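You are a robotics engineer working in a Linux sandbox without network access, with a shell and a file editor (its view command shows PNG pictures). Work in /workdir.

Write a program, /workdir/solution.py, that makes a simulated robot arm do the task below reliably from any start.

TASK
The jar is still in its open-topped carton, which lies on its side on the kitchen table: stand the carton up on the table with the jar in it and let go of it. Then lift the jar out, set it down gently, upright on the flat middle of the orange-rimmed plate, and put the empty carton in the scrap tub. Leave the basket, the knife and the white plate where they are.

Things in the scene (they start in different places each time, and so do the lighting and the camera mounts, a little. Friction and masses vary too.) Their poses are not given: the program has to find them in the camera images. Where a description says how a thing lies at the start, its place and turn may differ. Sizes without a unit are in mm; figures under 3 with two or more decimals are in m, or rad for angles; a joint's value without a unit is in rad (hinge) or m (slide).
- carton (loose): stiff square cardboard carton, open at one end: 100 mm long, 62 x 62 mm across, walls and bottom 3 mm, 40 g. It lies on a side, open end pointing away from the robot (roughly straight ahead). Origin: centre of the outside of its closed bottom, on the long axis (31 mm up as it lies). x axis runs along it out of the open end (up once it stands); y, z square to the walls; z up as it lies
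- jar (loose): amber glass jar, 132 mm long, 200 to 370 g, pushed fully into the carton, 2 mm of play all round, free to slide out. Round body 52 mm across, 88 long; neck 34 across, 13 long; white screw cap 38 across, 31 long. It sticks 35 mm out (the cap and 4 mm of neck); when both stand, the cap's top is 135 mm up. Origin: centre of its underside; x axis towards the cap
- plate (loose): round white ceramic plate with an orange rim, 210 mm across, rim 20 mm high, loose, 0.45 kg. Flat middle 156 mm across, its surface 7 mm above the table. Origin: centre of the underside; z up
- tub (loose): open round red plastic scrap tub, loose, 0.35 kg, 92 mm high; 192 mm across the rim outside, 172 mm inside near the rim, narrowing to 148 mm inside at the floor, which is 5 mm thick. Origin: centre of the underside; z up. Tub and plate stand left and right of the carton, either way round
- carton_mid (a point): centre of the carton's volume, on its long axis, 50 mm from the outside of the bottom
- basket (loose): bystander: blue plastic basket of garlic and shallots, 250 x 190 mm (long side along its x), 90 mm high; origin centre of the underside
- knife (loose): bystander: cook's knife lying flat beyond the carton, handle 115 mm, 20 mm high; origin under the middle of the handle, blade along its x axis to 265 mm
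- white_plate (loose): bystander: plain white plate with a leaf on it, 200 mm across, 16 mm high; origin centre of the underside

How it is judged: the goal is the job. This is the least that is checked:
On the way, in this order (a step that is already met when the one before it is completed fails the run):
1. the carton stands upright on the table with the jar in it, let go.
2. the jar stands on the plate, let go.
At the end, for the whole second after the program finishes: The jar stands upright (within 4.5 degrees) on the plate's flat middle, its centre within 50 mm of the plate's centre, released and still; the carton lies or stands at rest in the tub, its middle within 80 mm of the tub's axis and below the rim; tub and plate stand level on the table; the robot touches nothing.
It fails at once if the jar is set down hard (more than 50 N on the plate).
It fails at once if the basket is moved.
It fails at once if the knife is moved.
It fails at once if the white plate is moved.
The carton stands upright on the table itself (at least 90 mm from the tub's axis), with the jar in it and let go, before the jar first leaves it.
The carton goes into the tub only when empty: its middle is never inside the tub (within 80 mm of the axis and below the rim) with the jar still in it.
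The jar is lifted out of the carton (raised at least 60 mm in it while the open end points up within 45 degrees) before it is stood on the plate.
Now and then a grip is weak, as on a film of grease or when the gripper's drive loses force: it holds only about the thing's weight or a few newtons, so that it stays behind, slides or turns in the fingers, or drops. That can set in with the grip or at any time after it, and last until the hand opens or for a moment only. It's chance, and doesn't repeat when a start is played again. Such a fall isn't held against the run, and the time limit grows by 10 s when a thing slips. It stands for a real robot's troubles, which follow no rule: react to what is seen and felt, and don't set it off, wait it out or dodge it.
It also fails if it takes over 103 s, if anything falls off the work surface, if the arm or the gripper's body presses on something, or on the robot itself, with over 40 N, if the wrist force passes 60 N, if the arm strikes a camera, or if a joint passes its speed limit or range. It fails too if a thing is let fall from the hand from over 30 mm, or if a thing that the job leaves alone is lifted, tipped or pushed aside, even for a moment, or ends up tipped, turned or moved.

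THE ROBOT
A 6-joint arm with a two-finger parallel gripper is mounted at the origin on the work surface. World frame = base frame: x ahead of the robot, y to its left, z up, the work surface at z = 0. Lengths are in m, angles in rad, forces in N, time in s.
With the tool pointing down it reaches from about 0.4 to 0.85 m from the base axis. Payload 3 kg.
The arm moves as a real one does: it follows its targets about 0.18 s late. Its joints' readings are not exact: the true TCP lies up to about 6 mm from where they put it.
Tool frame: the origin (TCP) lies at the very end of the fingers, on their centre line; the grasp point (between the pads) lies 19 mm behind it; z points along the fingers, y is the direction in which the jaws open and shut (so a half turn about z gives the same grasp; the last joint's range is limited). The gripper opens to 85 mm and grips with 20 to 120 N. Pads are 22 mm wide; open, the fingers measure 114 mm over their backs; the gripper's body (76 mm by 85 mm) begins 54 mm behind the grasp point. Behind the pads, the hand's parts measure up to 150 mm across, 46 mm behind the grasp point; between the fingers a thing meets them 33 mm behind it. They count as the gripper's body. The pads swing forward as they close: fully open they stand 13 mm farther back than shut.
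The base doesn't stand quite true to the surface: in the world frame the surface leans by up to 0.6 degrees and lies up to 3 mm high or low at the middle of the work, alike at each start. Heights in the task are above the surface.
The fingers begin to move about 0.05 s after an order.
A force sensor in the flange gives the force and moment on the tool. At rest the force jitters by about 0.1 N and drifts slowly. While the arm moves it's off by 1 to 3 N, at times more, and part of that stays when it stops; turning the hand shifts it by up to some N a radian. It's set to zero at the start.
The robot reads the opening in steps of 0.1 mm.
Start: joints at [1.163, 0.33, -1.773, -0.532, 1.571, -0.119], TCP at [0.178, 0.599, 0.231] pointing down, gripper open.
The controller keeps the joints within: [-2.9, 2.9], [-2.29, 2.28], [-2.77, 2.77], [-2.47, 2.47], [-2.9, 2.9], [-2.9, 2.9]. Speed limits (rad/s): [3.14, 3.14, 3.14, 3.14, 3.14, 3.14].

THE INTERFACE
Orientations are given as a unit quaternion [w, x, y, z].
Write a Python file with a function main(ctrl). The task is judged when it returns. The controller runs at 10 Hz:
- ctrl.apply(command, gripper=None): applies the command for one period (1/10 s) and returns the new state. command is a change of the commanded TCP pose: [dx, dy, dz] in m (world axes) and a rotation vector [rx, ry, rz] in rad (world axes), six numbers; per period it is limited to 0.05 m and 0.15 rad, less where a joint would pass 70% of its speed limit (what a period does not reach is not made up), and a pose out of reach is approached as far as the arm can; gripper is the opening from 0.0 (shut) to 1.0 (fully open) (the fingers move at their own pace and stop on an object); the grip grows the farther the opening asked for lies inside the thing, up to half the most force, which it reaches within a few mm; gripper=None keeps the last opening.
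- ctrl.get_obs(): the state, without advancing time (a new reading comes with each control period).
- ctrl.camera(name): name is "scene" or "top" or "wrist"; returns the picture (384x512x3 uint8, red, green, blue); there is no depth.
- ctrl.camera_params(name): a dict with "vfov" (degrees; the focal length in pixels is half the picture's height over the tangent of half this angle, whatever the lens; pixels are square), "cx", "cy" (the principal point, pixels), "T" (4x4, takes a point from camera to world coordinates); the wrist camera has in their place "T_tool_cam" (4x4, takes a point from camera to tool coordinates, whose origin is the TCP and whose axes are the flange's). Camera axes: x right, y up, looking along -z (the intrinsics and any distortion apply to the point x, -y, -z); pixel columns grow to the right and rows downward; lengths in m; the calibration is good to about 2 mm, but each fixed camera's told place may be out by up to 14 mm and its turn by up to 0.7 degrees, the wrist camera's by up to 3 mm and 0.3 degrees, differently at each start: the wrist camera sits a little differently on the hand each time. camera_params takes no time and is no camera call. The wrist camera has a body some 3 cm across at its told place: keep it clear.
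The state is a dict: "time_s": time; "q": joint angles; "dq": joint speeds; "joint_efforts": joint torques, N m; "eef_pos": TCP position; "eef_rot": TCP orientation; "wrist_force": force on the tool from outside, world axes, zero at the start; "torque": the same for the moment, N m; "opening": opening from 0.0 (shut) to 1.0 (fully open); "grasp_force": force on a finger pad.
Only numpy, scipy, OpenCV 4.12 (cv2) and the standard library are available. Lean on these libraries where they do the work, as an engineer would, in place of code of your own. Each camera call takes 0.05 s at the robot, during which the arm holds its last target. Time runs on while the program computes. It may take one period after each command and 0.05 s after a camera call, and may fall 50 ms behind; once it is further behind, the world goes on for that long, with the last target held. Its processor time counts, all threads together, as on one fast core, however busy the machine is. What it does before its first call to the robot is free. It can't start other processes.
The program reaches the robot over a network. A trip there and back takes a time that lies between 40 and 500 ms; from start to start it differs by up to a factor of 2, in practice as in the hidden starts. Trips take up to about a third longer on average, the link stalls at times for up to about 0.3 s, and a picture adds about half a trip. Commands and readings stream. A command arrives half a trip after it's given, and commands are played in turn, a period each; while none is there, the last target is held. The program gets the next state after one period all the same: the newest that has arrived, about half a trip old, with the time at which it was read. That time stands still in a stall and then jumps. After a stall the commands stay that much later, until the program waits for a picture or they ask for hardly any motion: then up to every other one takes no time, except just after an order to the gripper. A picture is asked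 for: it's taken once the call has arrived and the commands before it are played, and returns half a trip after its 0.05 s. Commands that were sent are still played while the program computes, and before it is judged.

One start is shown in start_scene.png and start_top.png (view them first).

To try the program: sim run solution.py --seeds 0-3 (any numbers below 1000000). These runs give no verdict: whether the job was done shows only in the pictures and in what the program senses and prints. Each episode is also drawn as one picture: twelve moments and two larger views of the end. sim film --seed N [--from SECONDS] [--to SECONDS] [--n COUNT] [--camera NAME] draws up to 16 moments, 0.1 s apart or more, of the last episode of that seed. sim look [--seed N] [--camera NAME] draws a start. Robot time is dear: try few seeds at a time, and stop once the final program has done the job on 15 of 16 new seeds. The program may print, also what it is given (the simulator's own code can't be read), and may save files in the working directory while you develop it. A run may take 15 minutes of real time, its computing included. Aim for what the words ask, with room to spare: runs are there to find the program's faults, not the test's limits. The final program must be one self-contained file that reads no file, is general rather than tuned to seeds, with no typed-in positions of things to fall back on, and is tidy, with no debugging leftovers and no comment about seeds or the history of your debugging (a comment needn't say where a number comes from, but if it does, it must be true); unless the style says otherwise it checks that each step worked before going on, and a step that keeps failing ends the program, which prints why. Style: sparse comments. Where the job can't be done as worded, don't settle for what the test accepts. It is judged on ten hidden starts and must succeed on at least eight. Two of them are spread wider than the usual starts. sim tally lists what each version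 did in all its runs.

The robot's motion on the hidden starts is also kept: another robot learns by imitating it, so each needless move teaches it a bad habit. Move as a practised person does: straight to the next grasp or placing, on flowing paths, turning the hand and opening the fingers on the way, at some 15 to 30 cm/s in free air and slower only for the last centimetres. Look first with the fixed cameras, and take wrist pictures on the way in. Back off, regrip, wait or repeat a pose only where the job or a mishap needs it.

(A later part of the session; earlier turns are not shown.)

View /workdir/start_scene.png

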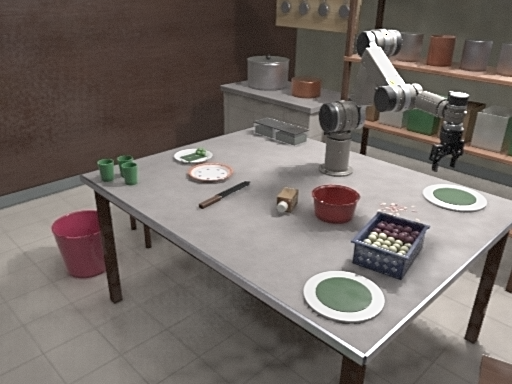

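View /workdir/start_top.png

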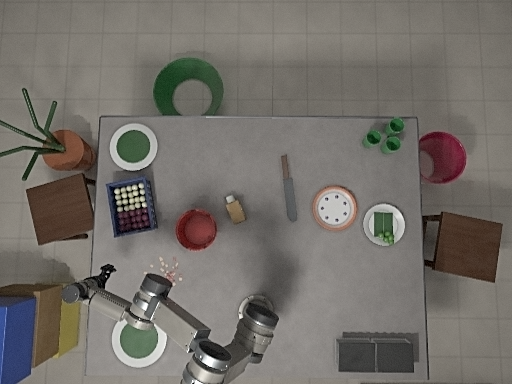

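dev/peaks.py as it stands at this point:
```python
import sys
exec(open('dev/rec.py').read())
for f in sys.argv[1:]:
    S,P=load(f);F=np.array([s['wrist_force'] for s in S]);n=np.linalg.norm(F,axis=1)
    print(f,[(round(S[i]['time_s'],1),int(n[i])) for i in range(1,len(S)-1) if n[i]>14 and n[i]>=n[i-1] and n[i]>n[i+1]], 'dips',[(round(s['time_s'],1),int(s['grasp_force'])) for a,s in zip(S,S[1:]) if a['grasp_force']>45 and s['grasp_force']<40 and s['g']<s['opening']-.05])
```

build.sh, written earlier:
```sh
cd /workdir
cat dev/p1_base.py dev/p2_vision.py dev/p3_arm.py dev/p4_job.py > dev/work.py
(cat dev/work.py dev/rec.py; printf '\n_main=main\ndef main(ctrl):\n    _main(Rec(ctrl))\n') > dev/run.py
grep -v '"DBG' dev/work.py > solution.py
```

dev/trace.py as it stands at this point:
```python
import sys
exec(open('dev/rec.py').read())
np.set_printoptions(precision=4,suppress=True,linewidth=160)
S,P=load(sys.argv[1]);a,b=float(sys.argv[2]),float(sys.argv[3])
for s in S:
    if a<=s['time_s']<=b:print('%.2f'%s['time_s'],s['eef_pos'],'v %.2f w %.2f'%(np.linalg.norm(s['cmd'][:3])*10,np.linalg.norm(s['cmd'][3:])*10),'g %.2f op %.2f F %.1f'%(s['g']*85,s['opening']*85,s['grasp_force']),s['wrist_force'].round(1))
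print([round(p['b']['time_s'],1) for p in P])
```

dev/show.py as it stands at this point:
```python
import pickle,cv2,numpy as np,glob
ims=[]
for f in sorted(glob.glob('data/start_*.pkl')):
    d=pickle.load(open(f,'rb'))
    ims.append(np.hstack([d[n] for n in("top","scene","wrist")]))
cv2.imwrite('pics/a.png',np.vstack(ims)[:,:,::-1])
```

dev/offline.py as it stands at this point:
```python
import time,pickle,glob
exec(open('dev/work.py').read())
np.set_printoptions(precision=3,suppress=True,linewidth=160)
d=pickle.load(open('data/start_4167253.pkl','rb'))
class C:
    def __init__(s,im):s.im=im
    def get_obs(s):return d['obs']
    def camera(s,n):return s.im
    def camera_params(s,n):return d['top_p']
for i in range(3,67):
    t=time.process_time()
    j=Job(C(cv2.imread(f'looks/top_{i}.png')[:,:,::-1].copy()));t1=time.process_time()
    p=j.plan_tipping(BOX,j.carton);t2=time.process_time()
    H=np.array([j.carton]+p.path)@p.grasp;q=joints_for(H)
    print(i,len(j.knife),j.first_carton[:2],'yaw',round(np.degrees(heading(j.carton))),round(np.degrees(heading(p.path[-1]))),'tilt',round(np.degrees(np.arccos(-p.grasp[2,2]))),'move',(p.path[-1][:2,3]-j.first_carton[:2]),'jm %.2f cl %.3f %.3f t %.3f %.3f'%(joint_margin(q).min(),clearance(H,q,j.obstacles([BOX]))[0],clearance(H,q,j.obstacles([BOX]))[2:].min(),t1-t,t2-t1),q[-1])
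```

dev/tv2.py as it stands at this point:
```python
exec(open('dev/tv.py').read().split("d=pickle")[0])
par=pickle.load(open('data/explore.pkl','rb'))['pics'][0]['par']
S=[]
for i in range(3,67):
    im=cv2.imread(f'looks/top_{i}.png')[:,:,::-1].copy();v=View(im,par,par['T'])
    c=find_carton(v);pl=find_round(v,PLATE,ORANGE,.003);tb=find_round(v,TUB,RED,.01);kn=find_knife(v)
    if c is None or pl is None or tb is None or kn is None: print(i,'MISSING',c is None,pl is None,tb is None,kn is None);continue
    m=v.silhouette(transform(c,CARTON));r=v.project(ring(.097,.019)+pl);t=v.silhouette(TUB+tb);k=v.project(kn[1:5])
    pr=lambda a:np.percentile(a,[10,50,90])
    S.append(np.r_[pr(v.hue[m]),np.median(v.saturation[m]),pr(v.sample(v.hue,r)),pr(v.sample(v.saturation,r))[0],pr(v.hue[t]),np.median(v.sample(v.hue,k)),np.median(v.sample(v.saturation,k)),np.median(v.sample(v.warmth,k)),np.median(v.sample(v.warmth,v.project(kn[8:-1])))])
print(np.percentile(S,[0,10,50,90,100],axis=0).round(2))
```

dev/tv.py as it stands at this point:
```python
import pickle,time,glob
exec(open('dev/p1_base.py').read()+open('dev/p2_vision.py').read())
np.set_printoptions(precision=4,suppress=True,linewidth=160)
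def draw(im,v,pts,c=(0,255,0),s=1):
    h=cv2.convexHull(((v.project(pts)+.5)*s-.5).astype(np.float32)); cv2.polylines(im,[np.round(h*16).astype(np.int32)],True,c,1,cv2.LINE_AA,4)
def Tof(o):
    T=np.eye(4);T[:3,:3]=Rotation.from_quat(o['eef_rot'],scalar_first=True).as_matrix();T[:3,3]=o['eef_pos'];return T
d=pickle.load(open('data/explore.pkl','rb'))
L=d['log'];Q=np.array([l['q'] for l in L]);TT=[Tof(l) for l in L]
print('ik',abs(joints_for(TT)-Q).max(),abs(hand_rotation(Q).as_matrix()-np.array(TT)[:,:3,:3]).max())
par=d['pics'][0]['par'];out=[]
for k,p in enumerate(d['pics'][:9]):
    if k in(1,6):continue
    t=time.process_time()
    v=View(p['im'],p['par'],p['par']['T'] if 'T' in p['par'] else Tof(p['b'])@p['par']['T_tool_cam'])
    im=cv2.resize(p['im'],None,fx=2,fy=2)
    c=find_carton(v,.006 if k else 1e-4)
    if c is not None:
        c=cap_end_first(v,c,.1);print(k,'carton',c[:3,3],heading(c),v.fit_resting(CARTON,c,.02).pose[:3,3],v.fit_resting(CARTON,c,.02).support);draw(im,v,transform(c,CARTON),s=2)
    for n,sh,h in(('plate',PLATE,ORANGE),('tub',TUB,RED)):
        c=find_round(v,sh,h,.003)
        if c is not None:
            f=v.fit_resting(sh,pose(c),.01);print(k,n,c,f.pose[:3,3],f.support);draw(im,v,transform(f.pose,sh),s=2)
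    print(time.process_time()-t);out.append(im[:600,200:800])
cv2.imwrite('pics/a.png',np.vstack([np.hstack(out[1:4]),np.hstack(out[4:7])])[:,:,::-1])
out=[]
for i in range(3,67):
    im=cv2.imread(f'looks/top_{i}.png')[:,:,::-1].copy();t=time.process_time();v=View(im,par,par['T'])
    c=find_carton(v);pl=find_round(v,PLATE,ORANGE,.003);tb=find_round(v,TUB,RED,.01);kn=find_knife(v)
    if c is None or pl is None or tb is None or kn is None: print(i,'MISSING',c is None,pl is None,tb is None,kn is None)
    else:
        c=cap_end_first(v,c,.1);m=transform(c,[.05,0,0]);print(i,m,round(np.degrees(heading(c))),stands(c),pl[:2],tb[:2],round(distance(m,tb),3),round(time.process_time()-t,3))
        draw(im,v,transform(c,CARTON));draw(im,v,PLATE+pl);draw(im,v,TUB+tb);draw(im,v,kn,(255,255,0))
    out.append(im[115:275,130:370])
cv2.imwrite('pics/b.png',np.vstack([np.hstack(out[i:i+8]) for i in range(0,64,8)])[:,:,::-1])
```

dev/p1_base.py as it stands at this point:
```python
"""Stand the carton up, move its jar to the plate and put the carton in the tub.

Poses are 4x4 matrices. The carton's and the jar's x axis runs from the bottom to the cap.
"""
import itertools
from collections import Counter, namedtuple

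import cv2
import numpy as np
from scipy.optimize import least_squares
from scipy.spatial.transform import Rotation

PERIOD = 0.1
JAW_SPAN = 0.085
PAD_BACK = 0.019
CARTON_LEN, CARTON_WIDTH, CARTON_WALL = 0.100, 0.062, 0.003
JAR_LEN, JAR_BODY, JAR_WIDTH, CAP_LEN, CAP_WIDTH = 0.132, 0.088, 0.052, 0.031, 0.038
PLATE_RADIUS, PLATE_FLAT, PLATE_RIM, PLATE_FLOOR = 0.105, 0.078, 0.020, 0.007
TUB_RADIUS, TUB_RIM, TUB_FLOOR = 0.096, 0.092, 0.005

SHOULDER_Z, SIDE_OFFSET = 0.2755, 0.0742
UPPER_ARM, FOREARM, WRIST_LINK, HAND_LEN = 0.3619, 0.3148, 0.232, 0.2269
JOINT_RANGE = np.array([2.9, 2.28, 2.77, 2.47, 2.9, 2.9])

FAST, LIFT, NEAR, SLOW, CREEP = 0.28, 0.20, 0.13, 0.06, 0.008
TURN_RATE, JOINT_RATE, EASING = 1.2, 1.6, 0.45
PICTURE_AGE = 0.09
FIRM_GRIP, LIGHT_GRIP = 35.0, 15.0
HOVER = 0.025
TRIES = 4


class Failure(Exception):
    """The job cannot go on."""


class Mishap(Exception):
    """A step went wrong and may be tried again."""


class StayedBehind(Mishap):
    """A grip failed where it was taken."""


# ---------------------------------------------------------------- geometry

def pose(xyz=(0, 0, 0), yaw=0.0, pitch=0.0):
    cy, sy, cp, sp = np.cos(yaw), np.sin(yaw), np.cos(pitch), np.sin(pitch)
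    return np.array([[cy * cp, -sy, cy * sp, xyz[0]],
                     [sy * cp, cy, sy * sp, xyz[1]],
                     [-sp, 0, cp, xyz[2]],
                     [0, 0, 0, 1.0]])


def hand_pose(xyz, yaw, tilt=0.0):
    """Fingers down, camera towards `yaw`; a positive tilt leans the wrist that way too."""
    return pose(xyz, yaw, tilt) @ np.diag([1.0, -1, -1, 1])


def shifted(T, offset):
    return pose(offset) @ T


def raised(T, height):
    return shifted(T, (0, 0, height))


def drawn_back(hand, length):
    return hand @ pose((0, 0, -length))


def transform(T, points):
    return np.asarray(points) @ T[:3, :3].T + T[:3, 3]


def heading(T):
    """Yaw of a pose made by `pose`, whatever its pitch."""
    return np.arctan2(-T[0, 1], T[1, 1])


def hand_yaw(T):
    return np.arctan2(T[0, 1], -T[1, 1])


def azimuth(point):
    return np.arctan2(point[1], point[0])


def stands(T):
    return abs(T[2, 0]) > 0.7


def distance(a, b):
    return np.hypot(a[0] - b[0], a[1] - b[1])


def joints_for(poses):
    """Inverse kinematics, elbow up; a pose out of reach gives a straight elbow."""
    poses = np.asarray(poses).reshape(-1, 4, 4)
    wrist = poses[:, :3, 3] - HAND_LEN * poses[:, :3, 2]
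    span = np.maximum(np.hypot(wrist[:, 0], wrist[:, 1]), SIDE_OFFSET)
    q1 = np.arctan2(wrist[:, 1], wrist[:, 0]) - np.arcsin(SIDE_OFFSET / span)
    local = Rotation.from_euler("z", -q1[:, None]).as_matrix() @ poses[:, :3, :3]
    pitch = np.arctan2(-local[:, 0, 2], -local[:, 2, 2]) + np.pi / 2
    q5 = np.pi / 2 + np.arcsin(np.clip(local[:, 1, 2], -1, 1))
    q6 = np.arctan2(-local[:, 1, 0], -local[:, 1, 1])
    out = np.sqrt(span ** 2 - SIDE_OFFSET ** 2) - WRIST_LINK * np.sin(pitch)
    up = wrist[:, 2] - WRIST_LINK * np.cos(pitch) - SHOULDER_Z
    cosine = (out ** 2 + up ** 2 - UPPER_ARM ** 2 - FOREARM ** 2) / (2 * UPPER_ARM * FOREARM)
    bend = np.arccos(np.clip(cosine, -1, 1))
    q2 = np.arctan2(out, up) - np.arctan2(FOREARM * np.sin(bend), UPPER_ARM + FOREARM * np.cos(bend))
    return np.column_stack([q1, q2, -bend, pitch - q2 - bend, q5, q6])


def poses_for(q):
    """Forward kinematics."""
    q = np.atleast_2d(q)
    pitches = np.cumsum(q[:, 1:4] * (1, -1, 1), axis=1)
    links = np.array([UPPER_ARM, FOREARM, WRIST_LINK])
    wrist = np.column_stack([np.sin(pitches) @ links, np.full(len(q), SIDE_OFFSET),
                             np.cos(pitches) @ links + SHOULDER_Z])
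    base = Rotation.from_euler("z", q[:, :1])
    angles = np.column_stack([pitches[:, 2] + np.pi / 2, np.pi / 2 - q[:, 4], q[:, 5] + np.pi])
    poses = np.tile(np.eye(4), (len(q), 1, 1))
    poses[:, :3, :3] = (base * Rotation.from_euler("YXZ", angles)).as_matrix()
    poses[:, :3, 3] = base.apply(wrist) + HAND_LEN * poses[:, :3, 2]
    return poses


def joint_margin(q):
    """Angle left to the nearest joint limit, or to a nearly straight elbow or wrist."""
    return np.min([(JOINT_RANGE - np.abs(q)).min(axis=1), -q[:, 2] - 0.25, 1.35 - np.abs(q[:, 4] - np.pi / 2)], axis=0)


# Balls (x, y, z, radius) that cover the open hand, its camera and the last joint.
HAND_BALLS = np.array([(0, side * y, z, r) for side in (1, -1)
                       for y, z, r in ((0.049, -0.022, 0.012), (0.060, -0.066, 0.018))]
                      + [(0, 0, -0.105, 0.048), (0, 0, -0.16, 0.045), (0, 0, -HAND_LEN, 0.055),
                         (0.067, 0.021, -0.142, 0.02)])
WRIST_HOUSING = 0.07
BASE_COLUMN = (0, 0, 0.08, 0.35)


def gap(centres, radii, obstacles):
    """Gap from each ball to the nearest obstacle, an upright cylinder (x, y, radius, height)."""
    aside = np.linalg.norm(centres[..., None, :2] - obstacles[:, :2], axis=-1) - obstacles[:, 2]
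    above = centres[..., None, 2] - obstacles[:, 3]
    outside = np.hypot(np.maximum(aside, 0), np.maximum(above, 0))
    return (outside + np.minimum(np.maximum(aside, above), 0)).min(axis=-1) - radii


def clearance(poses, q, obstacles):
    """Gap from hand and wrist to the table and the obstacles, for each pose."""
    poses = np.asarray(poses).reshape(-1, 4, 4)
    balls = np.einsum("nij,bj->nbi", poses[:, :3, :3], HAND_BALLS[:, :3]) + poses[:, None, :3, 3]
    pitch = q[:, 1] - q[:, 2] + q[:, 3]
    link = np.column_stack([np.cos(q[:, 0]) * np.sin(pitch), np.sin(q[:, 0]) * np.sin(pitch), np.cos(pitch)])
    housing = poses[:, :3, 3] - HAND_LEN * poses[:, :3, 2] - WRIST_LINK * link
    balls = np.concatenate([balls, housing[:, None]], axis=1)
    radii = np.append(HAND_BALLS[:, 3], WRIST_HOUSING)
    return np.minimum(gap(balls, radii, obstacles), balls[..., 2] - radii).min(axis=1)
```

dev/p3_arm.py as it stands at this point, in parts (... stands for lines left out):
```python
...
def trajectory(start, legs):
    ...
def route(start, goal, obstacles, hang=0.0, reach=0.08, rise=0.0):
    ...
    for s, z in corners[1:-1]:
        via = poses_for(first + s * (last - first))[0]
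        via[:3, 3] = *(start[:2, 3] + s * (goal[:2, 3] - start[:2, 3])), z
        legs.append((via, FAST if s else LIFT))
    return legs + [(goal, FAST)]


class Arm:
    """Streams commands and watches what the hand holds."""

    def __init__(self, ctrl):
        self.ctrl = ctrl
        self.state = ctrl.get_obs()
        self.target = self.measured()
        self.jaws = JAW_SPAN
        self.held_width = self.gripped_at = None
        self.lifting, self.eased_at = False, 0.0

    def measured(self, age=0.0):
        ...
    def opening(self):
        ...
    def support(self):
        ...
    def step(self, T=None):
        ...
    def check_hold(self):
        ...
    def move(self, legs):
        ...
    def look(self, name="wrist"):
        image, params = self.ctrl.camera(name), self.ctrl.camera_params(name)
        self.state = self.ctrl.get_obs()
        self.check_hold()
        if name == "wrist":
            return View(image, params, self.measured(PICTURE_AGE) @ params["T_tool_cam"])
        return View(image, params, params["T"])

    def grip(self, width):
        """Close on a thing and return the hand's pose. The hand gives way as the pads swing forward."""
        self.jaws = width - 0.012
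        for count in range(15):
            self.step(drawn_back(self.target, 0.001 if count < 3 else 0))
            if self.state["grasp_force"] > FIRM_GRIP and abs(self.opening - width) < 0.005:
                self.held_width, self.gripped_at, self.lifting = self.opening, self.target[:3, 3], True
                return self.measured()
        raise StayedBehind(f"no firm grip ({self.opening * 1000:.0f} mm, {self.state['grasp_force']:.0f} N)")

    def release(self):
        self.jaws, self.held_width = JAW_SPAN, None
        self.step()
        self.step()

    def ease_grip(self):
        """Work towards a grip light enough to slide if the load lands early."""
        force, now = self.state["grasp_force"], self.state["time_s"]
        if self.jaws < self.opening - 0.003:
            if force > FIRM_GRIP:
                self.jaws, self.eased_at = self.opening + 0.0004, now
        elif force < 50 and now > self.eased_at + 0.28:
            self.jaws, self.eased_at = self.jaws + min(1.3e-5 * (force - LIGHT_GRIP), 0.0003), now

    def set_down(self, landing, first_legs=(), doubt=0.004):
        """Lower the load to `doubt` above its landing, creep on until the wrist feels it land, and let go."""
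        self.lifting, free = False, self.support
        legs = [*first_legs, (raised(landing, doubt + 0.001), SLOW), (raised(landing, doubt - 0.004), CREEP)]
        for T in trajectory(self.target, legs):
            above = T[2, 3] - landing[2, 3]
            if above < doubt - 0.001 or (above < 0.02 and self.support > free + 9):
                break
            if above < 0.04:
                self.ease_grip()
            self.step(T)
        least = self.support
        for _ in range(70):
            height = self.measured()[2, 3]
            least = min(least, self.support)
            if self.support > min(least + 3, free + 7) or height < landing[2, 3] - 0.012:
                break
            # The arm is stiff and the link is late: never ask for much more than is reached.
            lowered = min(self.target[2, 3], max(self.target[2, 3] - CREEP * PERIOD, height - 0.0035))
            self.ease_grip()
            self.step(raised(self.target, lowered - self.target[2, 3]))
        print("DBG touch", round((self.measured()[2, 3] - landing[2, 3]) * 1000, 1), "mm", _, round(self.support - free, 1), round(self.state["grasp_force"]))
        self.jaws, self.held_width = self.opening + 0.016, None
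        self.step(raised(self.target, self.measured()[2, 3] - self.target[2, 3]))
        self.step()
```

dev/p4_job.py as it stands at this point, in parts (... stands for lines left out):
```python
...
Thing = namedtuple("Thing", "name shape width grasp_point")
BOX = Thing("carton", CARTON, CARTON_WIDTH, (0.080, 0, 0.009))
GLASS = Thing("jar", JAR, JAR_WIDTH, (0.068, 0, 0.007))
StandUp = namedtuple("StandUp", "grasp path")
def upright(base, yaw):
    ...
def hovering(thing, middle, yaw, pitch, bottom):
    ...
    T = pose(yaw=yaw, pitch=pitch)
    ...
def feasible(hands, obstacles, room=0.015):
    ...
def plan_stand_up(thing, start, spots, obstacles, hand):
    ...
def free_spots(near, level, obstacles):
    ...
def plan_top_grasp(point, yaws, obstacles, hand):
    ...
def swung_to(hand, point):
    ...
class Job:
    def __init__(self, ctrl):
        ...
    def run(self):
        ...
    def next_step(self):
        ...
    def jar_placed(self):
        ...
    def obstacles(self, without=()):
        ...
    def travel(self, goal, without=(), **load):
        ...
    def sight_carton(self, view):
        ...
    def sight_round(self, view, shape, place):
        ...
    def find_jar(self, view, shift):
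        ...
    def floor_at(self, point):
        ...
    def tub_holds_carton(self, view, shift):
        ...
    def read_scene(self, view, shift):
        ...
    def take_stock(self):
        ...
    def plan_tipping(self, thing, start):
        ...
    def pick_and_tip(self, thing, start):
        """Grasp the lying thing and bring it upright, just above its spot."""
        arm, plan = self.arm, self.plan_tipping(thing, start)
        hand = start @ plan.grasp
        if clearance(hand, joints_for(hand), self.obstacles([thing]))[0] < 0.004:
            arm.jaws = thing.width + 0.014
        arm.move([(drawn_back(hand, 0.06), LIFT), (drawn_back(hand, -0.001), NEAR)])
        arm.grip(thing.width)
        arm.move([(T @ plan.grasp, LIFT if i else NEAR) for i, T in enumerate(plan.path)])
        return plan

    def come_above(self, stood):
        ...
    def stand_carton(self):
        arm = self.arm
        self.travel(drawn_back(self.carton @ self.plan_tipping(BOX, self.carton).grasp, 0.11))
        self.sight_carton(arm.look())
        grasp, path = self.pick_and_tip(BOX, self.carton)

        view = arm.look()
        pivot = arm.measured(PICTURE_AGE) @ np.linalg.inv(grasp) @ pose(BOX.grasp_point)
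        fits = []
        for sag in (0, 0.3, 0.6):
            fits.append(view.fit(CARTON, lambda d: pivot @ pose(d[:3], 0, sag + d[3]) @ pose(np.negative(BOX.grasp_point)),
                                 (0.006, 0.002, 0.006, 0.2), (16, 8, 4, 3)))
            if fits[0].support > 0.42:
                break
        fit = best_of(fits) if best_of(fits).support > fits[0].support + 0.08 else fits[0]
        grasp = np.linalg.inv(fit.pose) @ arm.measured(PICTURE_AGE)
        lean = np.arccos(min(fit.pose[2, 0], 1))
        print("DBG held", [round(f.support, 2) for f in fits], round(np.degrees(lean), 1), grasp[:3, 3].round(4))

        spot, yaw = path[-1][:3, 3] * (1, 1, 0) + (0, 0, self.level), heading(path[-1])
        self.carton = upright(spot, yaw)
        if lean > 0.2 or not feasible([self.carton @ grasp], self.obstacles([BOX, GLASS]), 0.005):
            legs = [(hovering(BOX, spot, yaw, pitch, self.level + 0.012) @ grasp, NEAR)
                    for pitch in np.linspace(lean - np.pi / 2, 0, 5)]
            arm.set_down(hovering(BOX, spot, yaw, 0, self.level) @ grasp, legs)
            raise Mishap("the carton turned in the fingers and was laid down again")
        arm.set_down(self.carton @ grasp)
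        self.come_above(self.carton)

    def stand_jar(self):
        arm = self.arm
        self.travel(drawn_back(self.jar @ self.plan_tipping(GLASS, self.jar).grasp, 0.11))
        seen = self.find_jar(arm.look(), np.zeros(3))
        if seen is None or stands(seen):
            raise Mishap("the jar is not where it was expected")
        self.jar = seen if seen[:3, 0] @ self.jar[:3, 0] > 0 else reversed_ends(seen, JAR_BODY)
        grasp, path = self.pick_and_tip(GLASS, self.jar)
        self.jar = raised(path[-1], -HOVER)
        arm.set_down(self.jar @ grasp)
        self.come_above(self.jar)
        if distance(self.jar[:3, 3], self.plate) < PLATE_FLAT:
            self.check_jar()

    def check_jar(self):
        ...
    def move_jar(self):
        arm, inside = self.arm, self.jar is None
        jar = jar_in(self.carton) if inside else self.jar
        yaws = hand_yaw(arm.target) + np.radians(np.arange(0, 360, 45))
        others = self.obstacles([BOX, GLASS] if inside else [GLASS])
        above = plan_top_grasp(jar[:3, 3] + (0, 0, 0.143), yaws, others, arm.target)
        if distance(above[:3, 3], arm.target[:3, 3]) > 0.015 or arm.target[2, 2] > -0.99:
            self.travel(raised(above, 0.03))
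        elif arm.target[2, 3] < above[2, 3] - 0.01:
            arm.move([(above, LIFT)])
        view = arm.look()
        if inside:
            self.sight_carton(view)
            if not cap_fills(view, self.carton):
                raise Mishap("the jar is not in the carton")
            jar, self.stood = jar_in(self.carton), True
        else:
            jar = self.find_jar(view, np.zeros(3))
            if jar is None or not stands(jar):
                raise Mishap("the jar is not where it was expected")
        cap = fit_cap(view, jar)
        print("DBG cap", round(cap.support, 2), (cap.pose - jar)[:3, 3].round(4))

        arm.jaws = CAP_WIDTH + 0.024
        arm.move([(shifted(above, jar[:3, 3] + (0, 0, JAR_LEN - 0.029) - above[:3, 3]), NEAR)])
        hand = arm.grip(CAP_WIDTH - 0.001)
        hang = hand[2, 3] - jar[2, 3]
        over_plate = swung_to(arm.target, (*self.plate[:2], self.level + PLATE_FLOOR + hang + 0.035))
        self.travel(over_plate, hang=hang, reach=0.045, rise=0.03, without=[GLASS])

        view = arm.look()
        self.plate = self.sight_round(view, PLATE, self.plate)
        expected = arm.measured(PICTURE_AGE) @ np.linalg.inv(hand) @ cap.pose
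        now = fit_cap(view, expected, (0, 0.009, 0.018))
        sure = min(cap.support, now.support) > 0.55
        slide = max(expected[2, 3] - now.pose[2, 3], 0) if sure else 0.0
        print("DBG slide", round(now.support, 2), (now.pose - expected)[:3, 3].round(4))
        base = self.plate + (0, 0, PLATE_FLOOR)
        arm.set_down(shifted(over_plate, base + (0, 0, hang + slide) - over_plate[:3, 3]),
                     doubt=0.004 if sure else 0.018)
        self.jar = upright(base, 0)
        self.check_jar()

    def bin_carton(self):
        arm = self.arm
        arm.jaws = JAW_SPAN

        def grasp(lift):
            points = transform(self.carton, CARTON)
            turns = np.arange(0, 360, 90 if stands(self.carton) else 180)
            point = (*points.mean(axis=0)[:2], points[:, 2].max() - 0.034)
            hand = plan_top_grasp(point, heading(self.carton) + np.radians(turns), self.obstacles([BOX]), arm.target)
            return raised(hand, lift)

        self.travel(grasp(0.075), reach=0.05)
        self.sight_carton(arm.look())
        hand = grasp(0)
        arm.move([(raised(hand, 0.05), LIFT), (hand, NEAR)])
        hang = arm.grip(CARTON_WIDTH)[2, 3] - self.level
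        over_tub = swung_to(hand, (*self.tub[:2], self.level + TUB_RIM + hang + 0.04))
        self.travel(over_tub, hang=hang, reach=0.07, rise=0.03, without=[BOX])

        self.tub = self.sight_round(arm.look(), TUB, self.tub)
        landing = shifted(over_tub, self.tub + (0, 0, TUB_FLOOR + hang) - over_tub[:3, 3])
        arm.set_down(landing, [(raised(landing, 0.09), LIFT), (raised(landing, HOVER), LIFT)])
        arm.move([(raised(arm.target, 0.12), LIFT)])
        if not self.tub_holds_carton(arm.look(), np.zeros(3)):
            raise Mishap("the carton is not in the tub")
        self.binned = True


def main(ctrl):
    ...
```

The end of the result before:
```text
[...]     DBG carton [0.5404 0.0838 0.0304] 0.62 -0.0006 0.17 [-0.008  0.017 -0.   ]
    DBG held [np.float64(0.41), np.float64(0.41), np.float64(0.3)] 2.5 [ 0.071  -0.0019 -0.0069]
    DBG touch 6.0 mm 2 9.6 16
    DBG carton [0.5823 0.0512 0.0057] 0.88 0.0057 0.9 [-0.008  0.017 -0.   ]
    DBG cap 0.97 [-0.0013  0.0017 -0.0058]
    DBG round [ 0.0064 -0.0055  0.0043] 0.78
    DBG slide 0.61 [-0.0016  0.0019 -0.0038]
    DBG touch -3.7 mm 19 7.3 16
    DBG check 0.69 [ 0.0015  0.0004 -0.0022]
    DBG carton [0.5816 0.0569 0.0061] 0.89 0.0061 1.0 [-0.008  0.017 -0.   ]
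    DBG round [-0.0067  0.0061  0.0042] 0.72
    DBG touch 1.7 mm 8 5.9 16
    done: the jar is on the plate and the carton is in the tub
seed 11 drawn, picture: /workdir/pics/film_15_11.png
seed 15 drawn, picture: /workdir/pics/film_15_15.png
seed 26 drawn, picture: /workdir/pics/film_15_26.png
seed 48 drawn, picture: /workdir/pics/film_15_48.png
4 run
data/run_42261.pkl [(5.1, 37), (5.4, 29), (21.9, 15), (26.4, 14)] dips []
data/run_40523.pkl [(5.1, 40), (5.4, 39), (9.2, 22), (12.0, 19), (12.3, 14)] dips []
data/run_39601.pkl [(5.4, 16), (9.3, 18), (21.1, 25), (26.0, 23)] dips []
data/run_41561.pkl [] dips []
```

```bash
cd /workdir; python3 dev/trace.py data/run_40523.pkl 4.4 5.9; python3 dev/trace.py data/run_42261.pkl 4.6 5.7; python3 - <<'E'
import cv2
exec(open('dev/rec.py').read())
ims=[]
for n in (42261,40523,41561):
    S,P=load(f'data/run_{n}.pkl');ims.append(np.hstack([p['im'] for p in P[1:4]]))
cv2.imwrite('pics/a.png',np.vstack(ims)[:,:,::-1])
E
```

View /workdir/pics/a.png

```text
4.47 [ 0.4992 -0.094   0.0648] v 0.11 w 0.00 g 85.00 op 85.03 F 0.0 [ 0.3 -3.2 -0.2]
4.58 [ 0.4936 -0.087   0.0533] v 0.05 w 0.00 g 85.00 op 85.03 F 0.0 [-0.3 -3.5 -1.4]
4.68 [ 0.4884 -0.0805  0.0432] v 0.01 w 0.00 g 85.00 op 85.03 F 0.0 [ 0.1 -2.7 -0.3]
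4.78 [ 0.4848 -0.0758  0.0364] v 0.01 w 0.00 g 50.00 op 85.03 F 0.0 [ 0.9 -2.6 -1. ]
4.88 [ 0.4828 -0.0723  0.0326] v 0.01 w 0.00 g 50.00 op 82.68 F 0.0 [ 1.1 -3.  -0.6]
4.98 [ 0.4818 -0.0699  0.0308] v 0.01 w 0.00 g 50.00 op 68.24 F 0.0 [-0.1 -3.2 -1. ]
5.08 [ 0.4821 -0.0696  0.0307] v 0.00 w 0.00 g 50.00 op 60.84 F 61.5 [-8.8 -7.7 38.3]
5.17 [ 0.4821 -0.0696  0.0307] v 0.01 w 0.00 g 50.00 op 60.84 F 61.4 [-8.7 -6.9 37.8]
5.28 [ 0.4821 -0.0696  0.0307] v 0.05 w 0.00 g 50.00 op 60.84 F 61.4 [-8.6 -6.9 37.7]
5.38 [ 0.4821 -0.0696  0.0307] v 0.09 w 0.11 g 50.00 op 60.84 F 61.4 [-8.8 -7.  37.8]
5.48 [ 0.4817 -0.0693  0.0311] v 0.10 w 0.47 g 50.00 op 60.72 F 65.3 [-1.  -2.4 -4.7]
5.58 [ 0.4818 -0.0687  0.0357] v 0.08 w 0.87 g 50.00 op 60.72 F 65.2 [ 0.2 -2.3 -6.5]
5.68 [ 0.4799 -0.066   0.0451] v 0.06 w 1.04 g 50.00 op 60.72 F 65.2 [-1.  -3.4 -5.1]
5.78 [ 0.4802 -0.0653  0.0526] v 0.06 w 1.06 g 50.00 op 60.72 F 65.2 [ 0.1 -3.6 -4. ]
5.88 [ 0.4803 -0.0643  0.0593] v 0.06 w 1.07 g 50.00 op 60.72 F 65.2 [ 0.6 -3.3 -5.1]
[0.2, 3.7, 7.5, 10.9, 14.6, 16.9, 19.0, 22.3, 26.1]
4.60 [ 0.5137 -0.1203  0.0532] v 0.05 w 0.00 g 85.00 op 85.03 F 0.0 [-1.4 -0.3  0.6]
4.71 [ 0.5054 -0.1208  0.0426] v 0.01 w 0.00 g 85.00 op 85.03 F 0.0 [-3.  -0.1  0.5]
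4.80 [ 0.4999 -0.1212  0.0361] v 0.01 w 0.00 g 50.00 op 85.03 F 0.0 [-1.5 -0.4  0. ]
4.90 [ 0.4961 -0.1213  0.0317] v 0.01 w 0.00 g 50.00 op 83.62 F 0.0 [-1.4 -0.2 -0.6]
4.99 [ 0.4945 -0.1213  0.0299] v 0.01 w 0.00 g 50.00 op 71.76 F 0.0 [-1.2 -0.2  0.7]
5.09 [ 0.4945 -0.1212  0.0296] v 0.00 w 0.00 g 50.00 op 60.96 F 64.7 [-1.2  3.7 37. ]
5.20 [ 0.4945 -0.1212  0.0296] v 0.01 w 0.00 g 50.00 op 60.96 F 63.8 [-4.   4.8 28.8]
5.31 [ 0.4946 -0.1211  0.0296] v 0.05 w 0.00 g 50.00 op 60.96 F 63.8 [-4.1  5.  28.5]
5.41 [ 0.4946 -0.1212  0.0296] v 0.09 w 0.11 g 50.00 op 60.96 F 63.8 [-3.8  4.9 28.9]
5.51 [ 0.4944 -0.1211  0.03  ] v 0.10 w 0.48 g 50.00 op 60.96 F 65.4 [-1.1 -0.6 -3.7]
5.59 [ 0.4946 -0.1212  0.0344] v 0.08 w 0.89 g 50.00 op 60.96 F 65.4 [-0.2 -1.3 -4.3]
5.69 [ 0.4926 -0.1206  0.0431] v 0.08 w 1.06 g 50.00 op 60.96 F 65.5 [-3.4 -0.7 -4.7]
[0.2, 3.7, 7.5, 11.0, 15.4, 17.9, 20.6, 23.7, 27.7]
```

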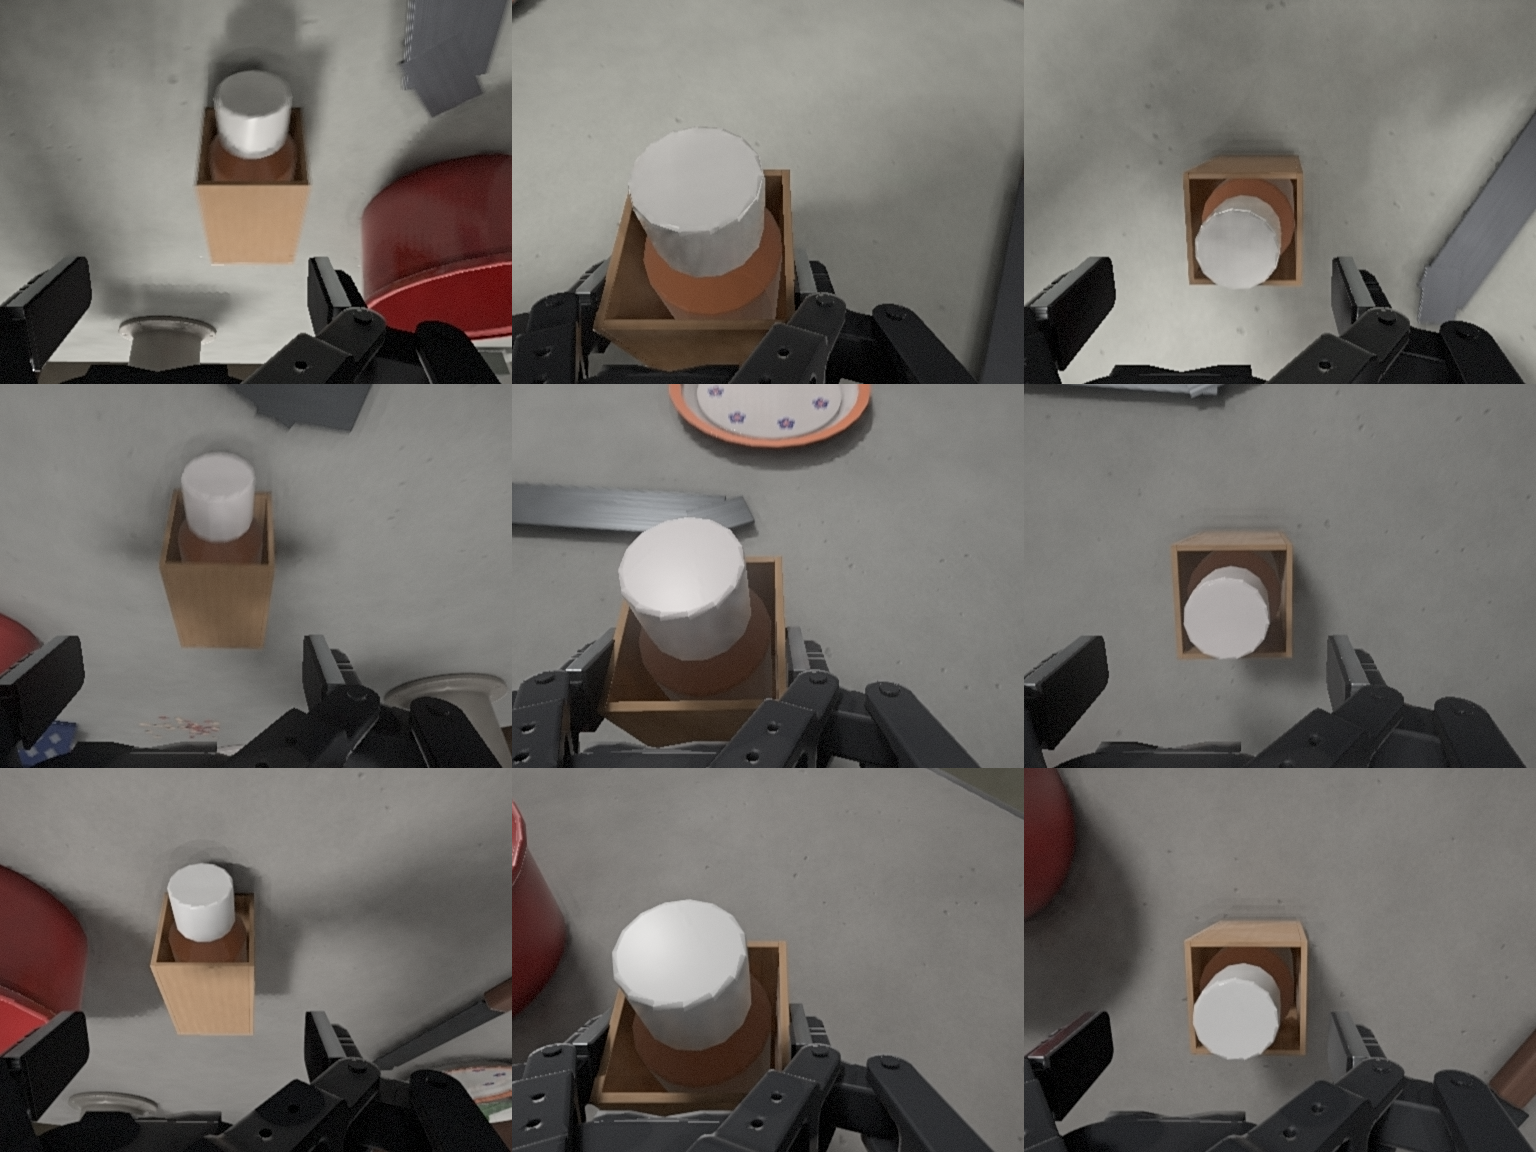

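```bash
cd /workdir; cat > dev/h.py <<'E'
import time,pickle,glob,sys
exec(open('dev/work.py').read());exec(open('dev/rec.py').read())
np.set_printoptions(precision=4,suppress=True,linewidth=160)
def draw(im,v,pts,c=(0,255,0),s=2):
    h=cv2.convexHull(((v.project(pts)+.5)*s-.5).astype(np.float32)); cv2.polylines(im,[np.round(h*16).astype(np.int32)],True,c,1,cv2.LINE_AA,4)
def V(p):
    return View(p['im'],p['par'],p['par']['T'] if 'T' in p['par'] else poses_for(p['b']['q']-PICTURE_AGE*p['b']['dq'])[0]@p['par']['T_tool_cam']),cv2.resize(p['im'],None,fx=2,fy=2)
E
cat > dev/t5.py <<'E'
exec(open('dev/h.py').read());out=[]
for n in (41561,42261,40523,39601,40498,40190):
    S,P=load(f'data/run_{n}.pkl');v,im=V(P[1])
    c=find_carton(v,[lying(.062),standing()],.006);f=v.fit_resting(CARTON,c,.006,(4,3,3));g=v.fit_resting(CARTON,f.pose,.02,(4,3,3))
    print(n,c[:3,3],f.pose[:3,3],g.pose[:3,3],f.support,(poses_for(P[1]['b']['q']-PICTURE_AGE*P[1]['b']['dq'])-poses_for(P[1]['b']['q']))[0,:3,3])
    draw(im,v,transform(c,CARTON));draw(im,v,transform(g.pose,CARTON),(255,0,0));out.append(im[120:600,250:700])
cv2.imwrite('pics/a.png',np.vstack([np.hstack(out[:3]),np.hstack(out[3:])])[:,:,::-1])
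E
python3 dev/t5.py
```

View /workdir/pics/a.png

```text
41561 [0.5404 0.0838 0.0304] [0.5403 0.0837 0.0303] [0.5403 0.0838 0.0303] 0.8333333333333334 [-0.0029  0.0029  0.0026]
42261 [ 0.4257 -0.1251  0.0341] [ 0.4258 -0.1251  0.0342] [ 0.4258 -0.1251  0.0342] 0.84375 [-0.0026  0.0046  0.001 ]
40523 [ 0.4382 -0.0153  0.0346] [ 0.4382 -0.0154  0.0347] [ 0.4383 -0.0154  0.0347] 0.8541666666666666 [-0.0026  0.0047  0.0012]
39601 [ 0.413  -0.163   0.0325] [ 0.413  -0.163   0.0326] [ 0.4129 -0.163   0.0325] 0.7916666666666666 [-0.001   0.0019  0.001 ]
40498 [ 0.597  -0.0374  0.0338] [ 0.597  -0.0374  0.0338] [ 0.597  -0.0374  0.0338] 0.8541666666666666 [-0.002   0.0028  0.0005]
40190 [0.5076 0.0733 0.033 ] [0.5076 0.0733 0.033 ] [0.5076 0.0733 0.033 ] 0.8333333333333334 [-0.0026  0.0023  0.0025]
```

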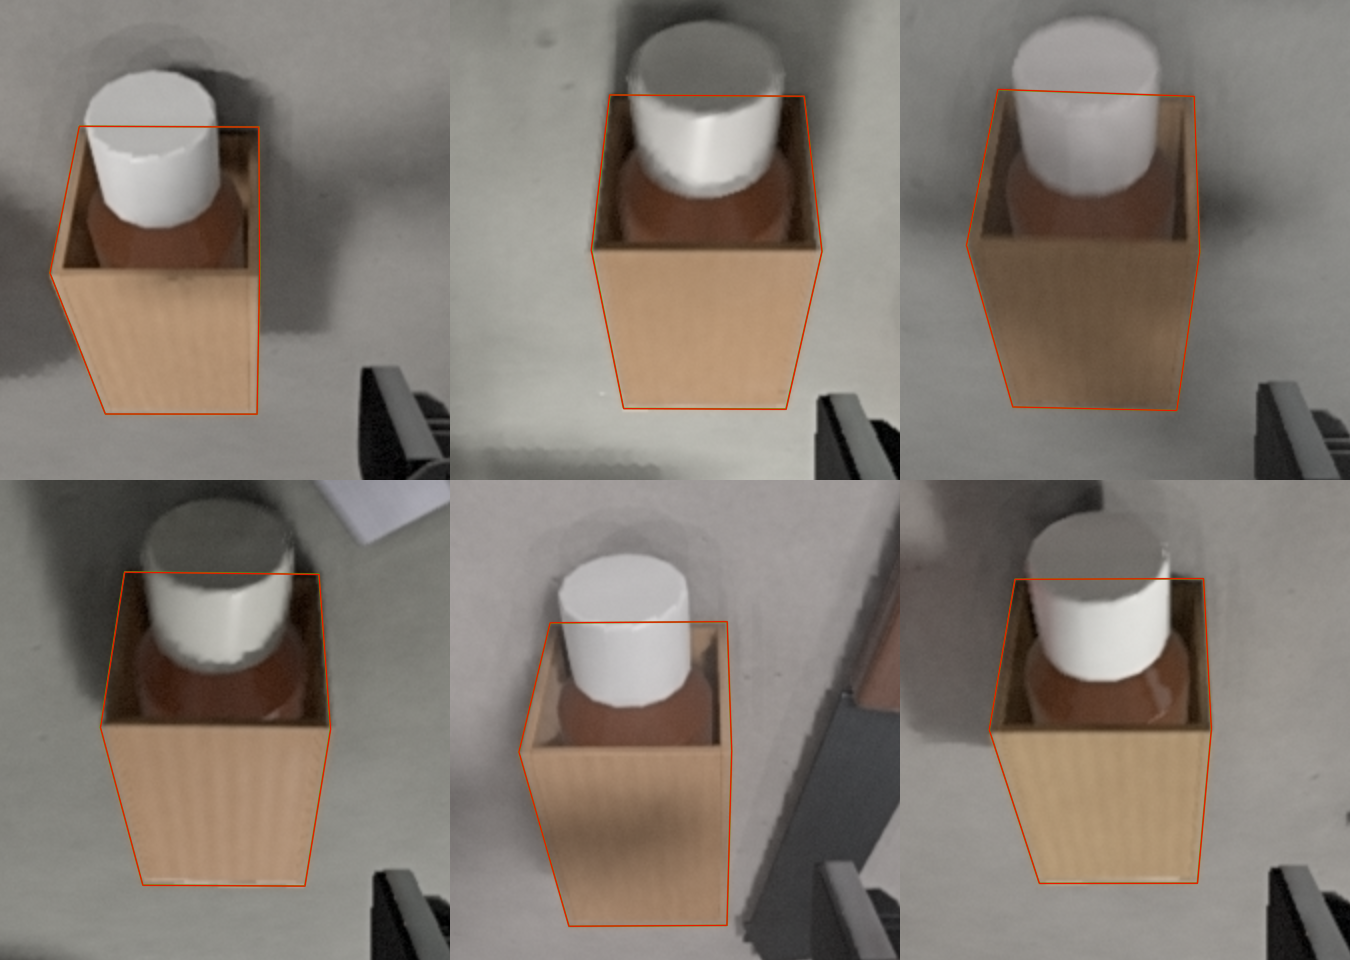

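```bash
cd /workdir; cat > dev/t6.py <<'E'
exec(open('dev/h.py').read())
from scipy.interpolate import CubicHermiteSpline
d=pickle.load(open('data/explore.pkl','rb'))
for lag in (.03,.05,.06,.07,.08,.09,.11):
    r=[]
    for k in (2,3,4,5):
        p=d['pics'][k];a,b=p['a'],p['b'];q=CubicHermiteSpline([a['time_s'],b['time_s']],[a['q'],b['q']],[a['dq'],b['dq']])(b['time_s']-lag)
        v=View(p['im'],p['par'],poses_for(q)[0]@p['par']['T_tool_cam'])
        r.append(v.fit_resting(PLATE,pose((.53,.31,0)),.006).pose[:3,3] if k<4 else find_carton(v,[lying(.062)],.006)[:3,3])
    print(lag,r[0]-r[1],r[2]-r[3])
for n in (41561,42261,40523):
    S,P=load(f'data/run_{n}.pkl');a,b=P[1]['a'],P[1]['b'];q=CubicHermiteSpline([a['time_s'],b['time_s']],[a['q'],b['q']],[a['dq'],b['dq']])(b['time_s']-.09)
    print(b['time_s']-a['time_s'],(poses_for(q)-poses_for(b['q']-.09*b['dq']))[0,:3,3])
E
python3 dev/t6.py
```

```text
0.03 [ 0.0029 -0.0024 -0.0005] [-0.0005 -0.0044 -0.0006]
0.05 [ 0.0019 -0.0015 -0.0004] [-0.0005 -0.0034 -0.0005]
0.06 [ 0.0012 -0.001  -0.0003] [-0.0004 -0.0029 -0.0004]
0.07 [ 0.0006 -0.0005 -0.0001] [-0.0004 -0.0023 -0.0003]
0.08 [ 0.      0.0001 -0.0001] [-0.0004 -0.0017 -0.0003]
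0.09 [-0.0007  0.0007  0.0001] [-0.0003 -0.001  -0.0002]
0.11 [-0.0021  0.0019  0.0002] [-0.0001  0.0004 -0.    ]
0.3666999999999998 [-0.0017  0.0021  0.0018]
0.25 [-0.0007  0.0021  0.0003]
0.23329999999999984 [-0.0008  0.0022  0.0002]
```

```bash
cd /workdir; python3 - <<'E'
exec(open('dev/ed.py').read())
ed('dev/p1_base.py',("from scipy.optimize","from scipy.interpolate import CubicHermiteSpline\nfrom scipy.optimize"),
("FIRM_GRIP, LIGHT_GRIP = 35.0, 15.0","FIRM_BITE, SOFT_BITE, LIGHT_GRIP = 0.012, 0.0011, 15.0"))
s=open('dev/p3_arm.py').read()
a=s.index("class Arm:");b=s.index("    def release(")
s=s[:a]+'''Hold = namedtuple("Hold", "width force place")


class Arm:
    """Streams commands and watches what the hand holds."""

    def __init__(self, ctrl):
        self.ctrl = ctrl
        self.state = ctrl.get_obs()
        self.target = self.pictured = self.measured
        self.jaws = JAW_SPAN
        self.hold, self.lifting, self.eased_at = None, False, None

    @property
    def measured(self):
        return poses_for(self.state["q"])[0]

    @property
    def opening(self):
        return self.state["opening"] * JAW_SPAN

    @property
    def support(self):
        return self.state["wrist_force"][2]

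    def step(self, T=None):
        T = self.target if T is None else T
        if self.lifting and np.linalg.norm(T[:3, 3] - self.hold.place) > 0.018:
            self.jaws, self.lifting = self.hold.width - FIRM_BITE, False
        turn = Rotation.from_matrix(T[:3, :3] @ self.target[:3, :3].T).as_rotvec()
        self.state = self.ctrl.apply(np.append(T[:3, 3] - self.target[:3, 3], turn), self.jaws / JAW_SPAN)
        self.target = T
        self.check_hold()

    def check_hold(self):
        if self.hold and self.opening < self.hold.width - 0.006:
            on_the_spot = distance(self.target[:3, 3], self.hold.place) < 0.015
            raise (StayedBehind if on_the_spot else Mishap)("it slipped out of the fingers")
        if self.lifting and self.state["grasp_force"] < 0.5 * self.hold.force:
            raise StayedBehind("the grip went weak")

    def move(self, legs):
        for T in trajectory(self.target, legs):
            self.step(T)

    def look(self, name="wrist"):
        states = [self.state]
        image, params = self.ctrl.camera(name), self.ctrl.camera_params(name)
        self.state = self.ctrl.get_obs()
        self.check_hold()
        if name != "wrist":
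            return View(image, params, params["T"])
        # The arm is still settling, and the picture is a little older than the reading.
        times, q, dq = ([state[key] for state in (*states, self.state)] for key in ("time_s", "q", "dq"))
        taken = times[1] - PICTURE_AGE
        self.pictured = poses_for(CubicHermiteSpline(times, q, dq)(taken) if taken > times[0] else q[1])[0]
        return View(image, params, self.pictured @ params["T_tool_cam"])

    def grip(self, width, bite):
        """Close on a thing and return the hand's pose. The grip becomes firm as the thing lifts off.

        A firm grip on the resting carton would wedge it against the table, hence the soft bite.
        """
        self.jaws = width - bite
        for count in range(16):
            self.step(drawn_back(self.target, 0.001 if count < 3 else 0))
            force = self.state["grasp_force"]
            if force > (35 if bite == FIRM_BITE else 10) and abs(self.opening - width) < 0.005:
                self.hold = Hold(self.opening, min(force, 60 if bite == FIRM_BITE else 16), self.target[:3, 3])
                self.lifting, self.eased_at = True, None
                return self.measured
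            if self.opening < self.jaws + 0.0005:
                self.jaws -= 0.0003
        raise StayedBehind(f"no grip ({self.opening * 1000:.0f} mm, {force:.0f} N)")

'''+s[b:]
s=s.replace("self.measured()","self.measured").replace("self.jaws, self.held_width = JAW_SPAN, None","self.jaws, self.hold, self.lifting = JAW_SPAN, None, False").replace("self.held_width =","self.hold =")
s=s.replace("""        if self.jaws < self.opening - 0.003:
            if force > FIRM_GRIP:""","""        if self.eased_at is None:
            if force > 50:""").replace("self.lifting, free = False, self.support","free = self.support")
s=s.replace("        states = [self.state]\n","        before = self.state\n").replace("(*states, self.state)","(before, self.state)")
open('dev/p3_arm.py','w').write(s)
s=open('dev/p4_job.py').read()
s=s.replace("arm.measured(PICTURE_AGE)","arm.pictured").replace("arm.grip(thing.width)","arm.grip(thing.width, SOFT_BITE if thing is BOX else FIRM_BITE)").replace("arm.grip(CAP_WIDTH - 0.001)","arm.grip(CAP_WIDTH, FIRM_BITE)").replace("arm.grip(CARTON_WIDTH)","arm.grip(CARTON_WIDTH, SOFT_BITE)")
s=s.replace("arm.set_down(self.carton @ grasp)","arm.set_down(self.carton @ grasp, doubt=0.006)").replace("arm.set_down(self.jar @ grasp)","arm.set_down(self.jar @ grasp, doubt=0.01)")
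open('dev/p4_job.py','w').write(s)
E
sh dev/build.sh; sim run dev/run.py --seeds 15,60,64 | tee out.txt; python3 dev/peaks.py $(grep -o 'data/run.*pkl' out.txt);  python3 dev/trace.py data/run_40523.pkl 4.6 6.0
```

```text
seed 15: ran (27.67 s)
  peaks (forces smoothed over 0.04 s; joint_speed as a share of its limit): {'wrist_N': 26.65, 'joint_speed': 0.5}
  printed:
    log data/run_40523.pkl
    DBG carton [ 0.4365 -0.013   0.0348] -0.88 0.0038 0.84 [ 0.009 -0.008  0.   ]
    DBG held [np.float64(0.43)] 3.6 [ 0.0731 -0.0032 -0.0033]
    DBG touch 2.0 mm 11 3.1 16
    DBG carton [ 0.4686 -0.0221  0.0078] -1.4 0.0078 0.76 [ 0.009 -0.008  0.   ]
    DBG cap 0.99 [ 0.0002 -0.001  -0.0067]
    DBG round [ 0.0006 -0.0038  0.0085] 0.8
    DBG slide 0.6 [ 0.004  -0.0029  0.0024]
    DBG touch -1.0 mm 12 4.9 18
    DBG check 0.42 [-0.     -0.0024 -0.0047]
    DBG carton [ 0.4654 -0.0245  0.0071] -1.41 0.0071 1.0 [ 0.009 -0.008  0.   ]
    DBG round [-0.0014  0.0077  0.0088] 0.69
    DBG touch 0.0 mm 11 7.1 16
    done: the jar is on the plate and the carton is in the tub
seed 60: ran (28.56 s, 0.13 s of it while the program computed)
  peaks (forces smoothed over 0.04 s; joint_speed as a share of its limit): {'wrist_N': 22.13, 'joint_speed': 0.56}
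  printed:
    log data/run_43366.pkl
    DBG carton [0.4376 0.0548 0.0314] 0.49 0.0004 0.81 [-0.011  0.006  0.   ]
    DBG held [np.float64(0.43)] 4.3 [ 0.0714  0.0016 -0.0061]
    DBG touch 6.0 mm 7 3.8 14
    DBG carton [0.5426 0.1123 0.0054] 1.02 0.0054 0.86 [-0.011  0.006  0.   ]
    DBG cap 0.98 [-0.0016  0.0017 -0.0042]
    DBG round [-0.0021  0.0055  0.005 ] 0.79
    DBG slide 0.82 [ 0.0029 -0.0018 -0.0012]
    DBG touch -1.3 mm 15 6.7 16
    DBG check 0.68 [ 0.0026  0.0012 -0.0019]
    DBG carton [0.5455 0.1079 0.004 ] 1.01 0.004 0.96 [-0.011  0.006  0.   ]
    DBG round [ 0.003  -0.0132  0.0055] 0.68
    DBG touch -2.1 mm 17 7.2 16
    done: the jar is on the plate and the carton is in the tub
seed 64: ran (29.88 s, 0.05 s of it while the program computed)
  peaks (forces smoothed over 0.04 s; joint_speed as a share of its limit): {'wrist_N': 21.02, 'joint_speed': 0.48}
  printed:
    log data/run_42326.pkl
    DBG carton [ 0.5992 -0.0977  0.0331] -0.25 0.0021 0.78 [-0.004 -0.006  0.   ]
    DBG held [np.float64(0.45)] 2.7 [ 0.0749 -0.0011 -0.0017]
    DBG touch 3.0 mm 9 4.0 15
    DBG carton [ 0.6784 -0.079   0.0037] -1.55 0.0037 0.89 [-0.004 -0.006  0.   ]
    DBG cap 0.98 [ 0.0014 -0.0009 -0.0055]
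    DBG round [ 0.0011 -0.0052  0.0042] 0.81
    DBG slide 0.9 [ 0.0011 -0.0002  0.0005]
    DBG touch -1.9 mm 17 5.2 15
    DBG check 0.54 [ 0.0029 -0.0028 -0.0022]
    DBG carton [ 0.6787 -0.0775  0.0021] -1.55 0.0021 0.97 [-0.004 -0.006  0.   ]
    DBG round [-0.005   0.0023  0.0045] 0.64
    DBG touch -2.5 mm 16 7.0 16
    done: the jar is on the plate and the carton is in the tub
seed 15 drawn, picture: /workdir/pics/film_18_15.png
seed 60 drawn, picture: /workdir/pics/film_18_60.png
seed 64 drawn, picture: /workdir/pics/film_18_64.png
3 run
data/run_40523.pkl [(5.0, 23), (5.2, 23), (9.5, 28), (25.0, 15)] dips []
data/run_43366.pkl [(25.8, 21)] dips []
data/run_42326.pkl [(27.1, 15)] dips []
4.62 [ 0.4881 -0.0786  0.0449] v 0.01 w 0.00 g 85.00 op 85.03 F 0.0 [ 0.2 -3.3 -0.5]
4.72 [ 0.484  -0.0734  0.0372] v 0.01 w 0.00 g 60.90 op 85.03 F 0.0 [ 0.8 -2.8 -1. ]
4.83 [ 0.4816 -0.0695  0.0328] v 0.01 w 0.00 g 60.90 op 82.68 F 0.0 [-0.2 -2.5 -1.4]
4.92 [ 0.4806 -0.0672  0.031 ] v 0.01 w 0.00 g 60.90 op 69.41 F 0.0 [ 0.6 -3.  -1.2]
5.02 [ 0.4807 -0.0667  0.0308] v 0.00 w 0.00 g 60.90 op 61.42 F 26.2 [-5.3 -8.7 21.2]
5.10 [ 0.4807 -0.0667  0.0308] v 0.01 w 0.00 g 60.90 op 61.42 F 26.6 [-6.3 -8.7 20.8]
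5.22 [ 0.4807 -0.0667  0.0308] v 0.05 w 0.00 g 60.90 op 61.42 F 26.6 [-6.2 -8.9 20.8]
5.32 [ 0.4807 -0.0667  0.0308] v 0.09 w 0.11 g 60.90 op 61.42 F 26.6 [-6.2 -8.8 20.4]
5.42 [ 0.4805 -0.0665  0.031 ] v 0.10 w 0.47 g 49.42 op 61.42 F 27.2 [ 0.4 -3.3 -2.9]
5.52 [ 0.4804 -0.0659  0.0354] v 0.08 w 0.87 g 49.42 op 60.84 F 65.3 [-0.5 -2.7 -6. ]
5.60 [ 0.4791 -0.0641  0.0426] v 0.06 w 1.04 g 49.42 op 60.72 F 65.2 [-0.2 -4.1 -7. ]
5.72 [ 0.479  -0.0625  0.0523] v 0.06 w 1.06 g 49.42 op 60.72 F 65.2 [-0.2 -4.5 -3.7]
5.81 [ 0.479  -0.0616  0.0586] v 0.06 w 1.07 g 49.42 op 60.72 F 65.2 [-0.5 -4.  -3.8]
5.92 [ 0.4789 -0.0602  0.0655] v 0.05 w 1.09 g 49.42 op 60.72 F 65.2 [ 0.1 -4.4 -5.1]
[0.2, 3.6, 7.5, 11.1, 14.7, 17.2, 19.3, 22.6, 26.3]
```

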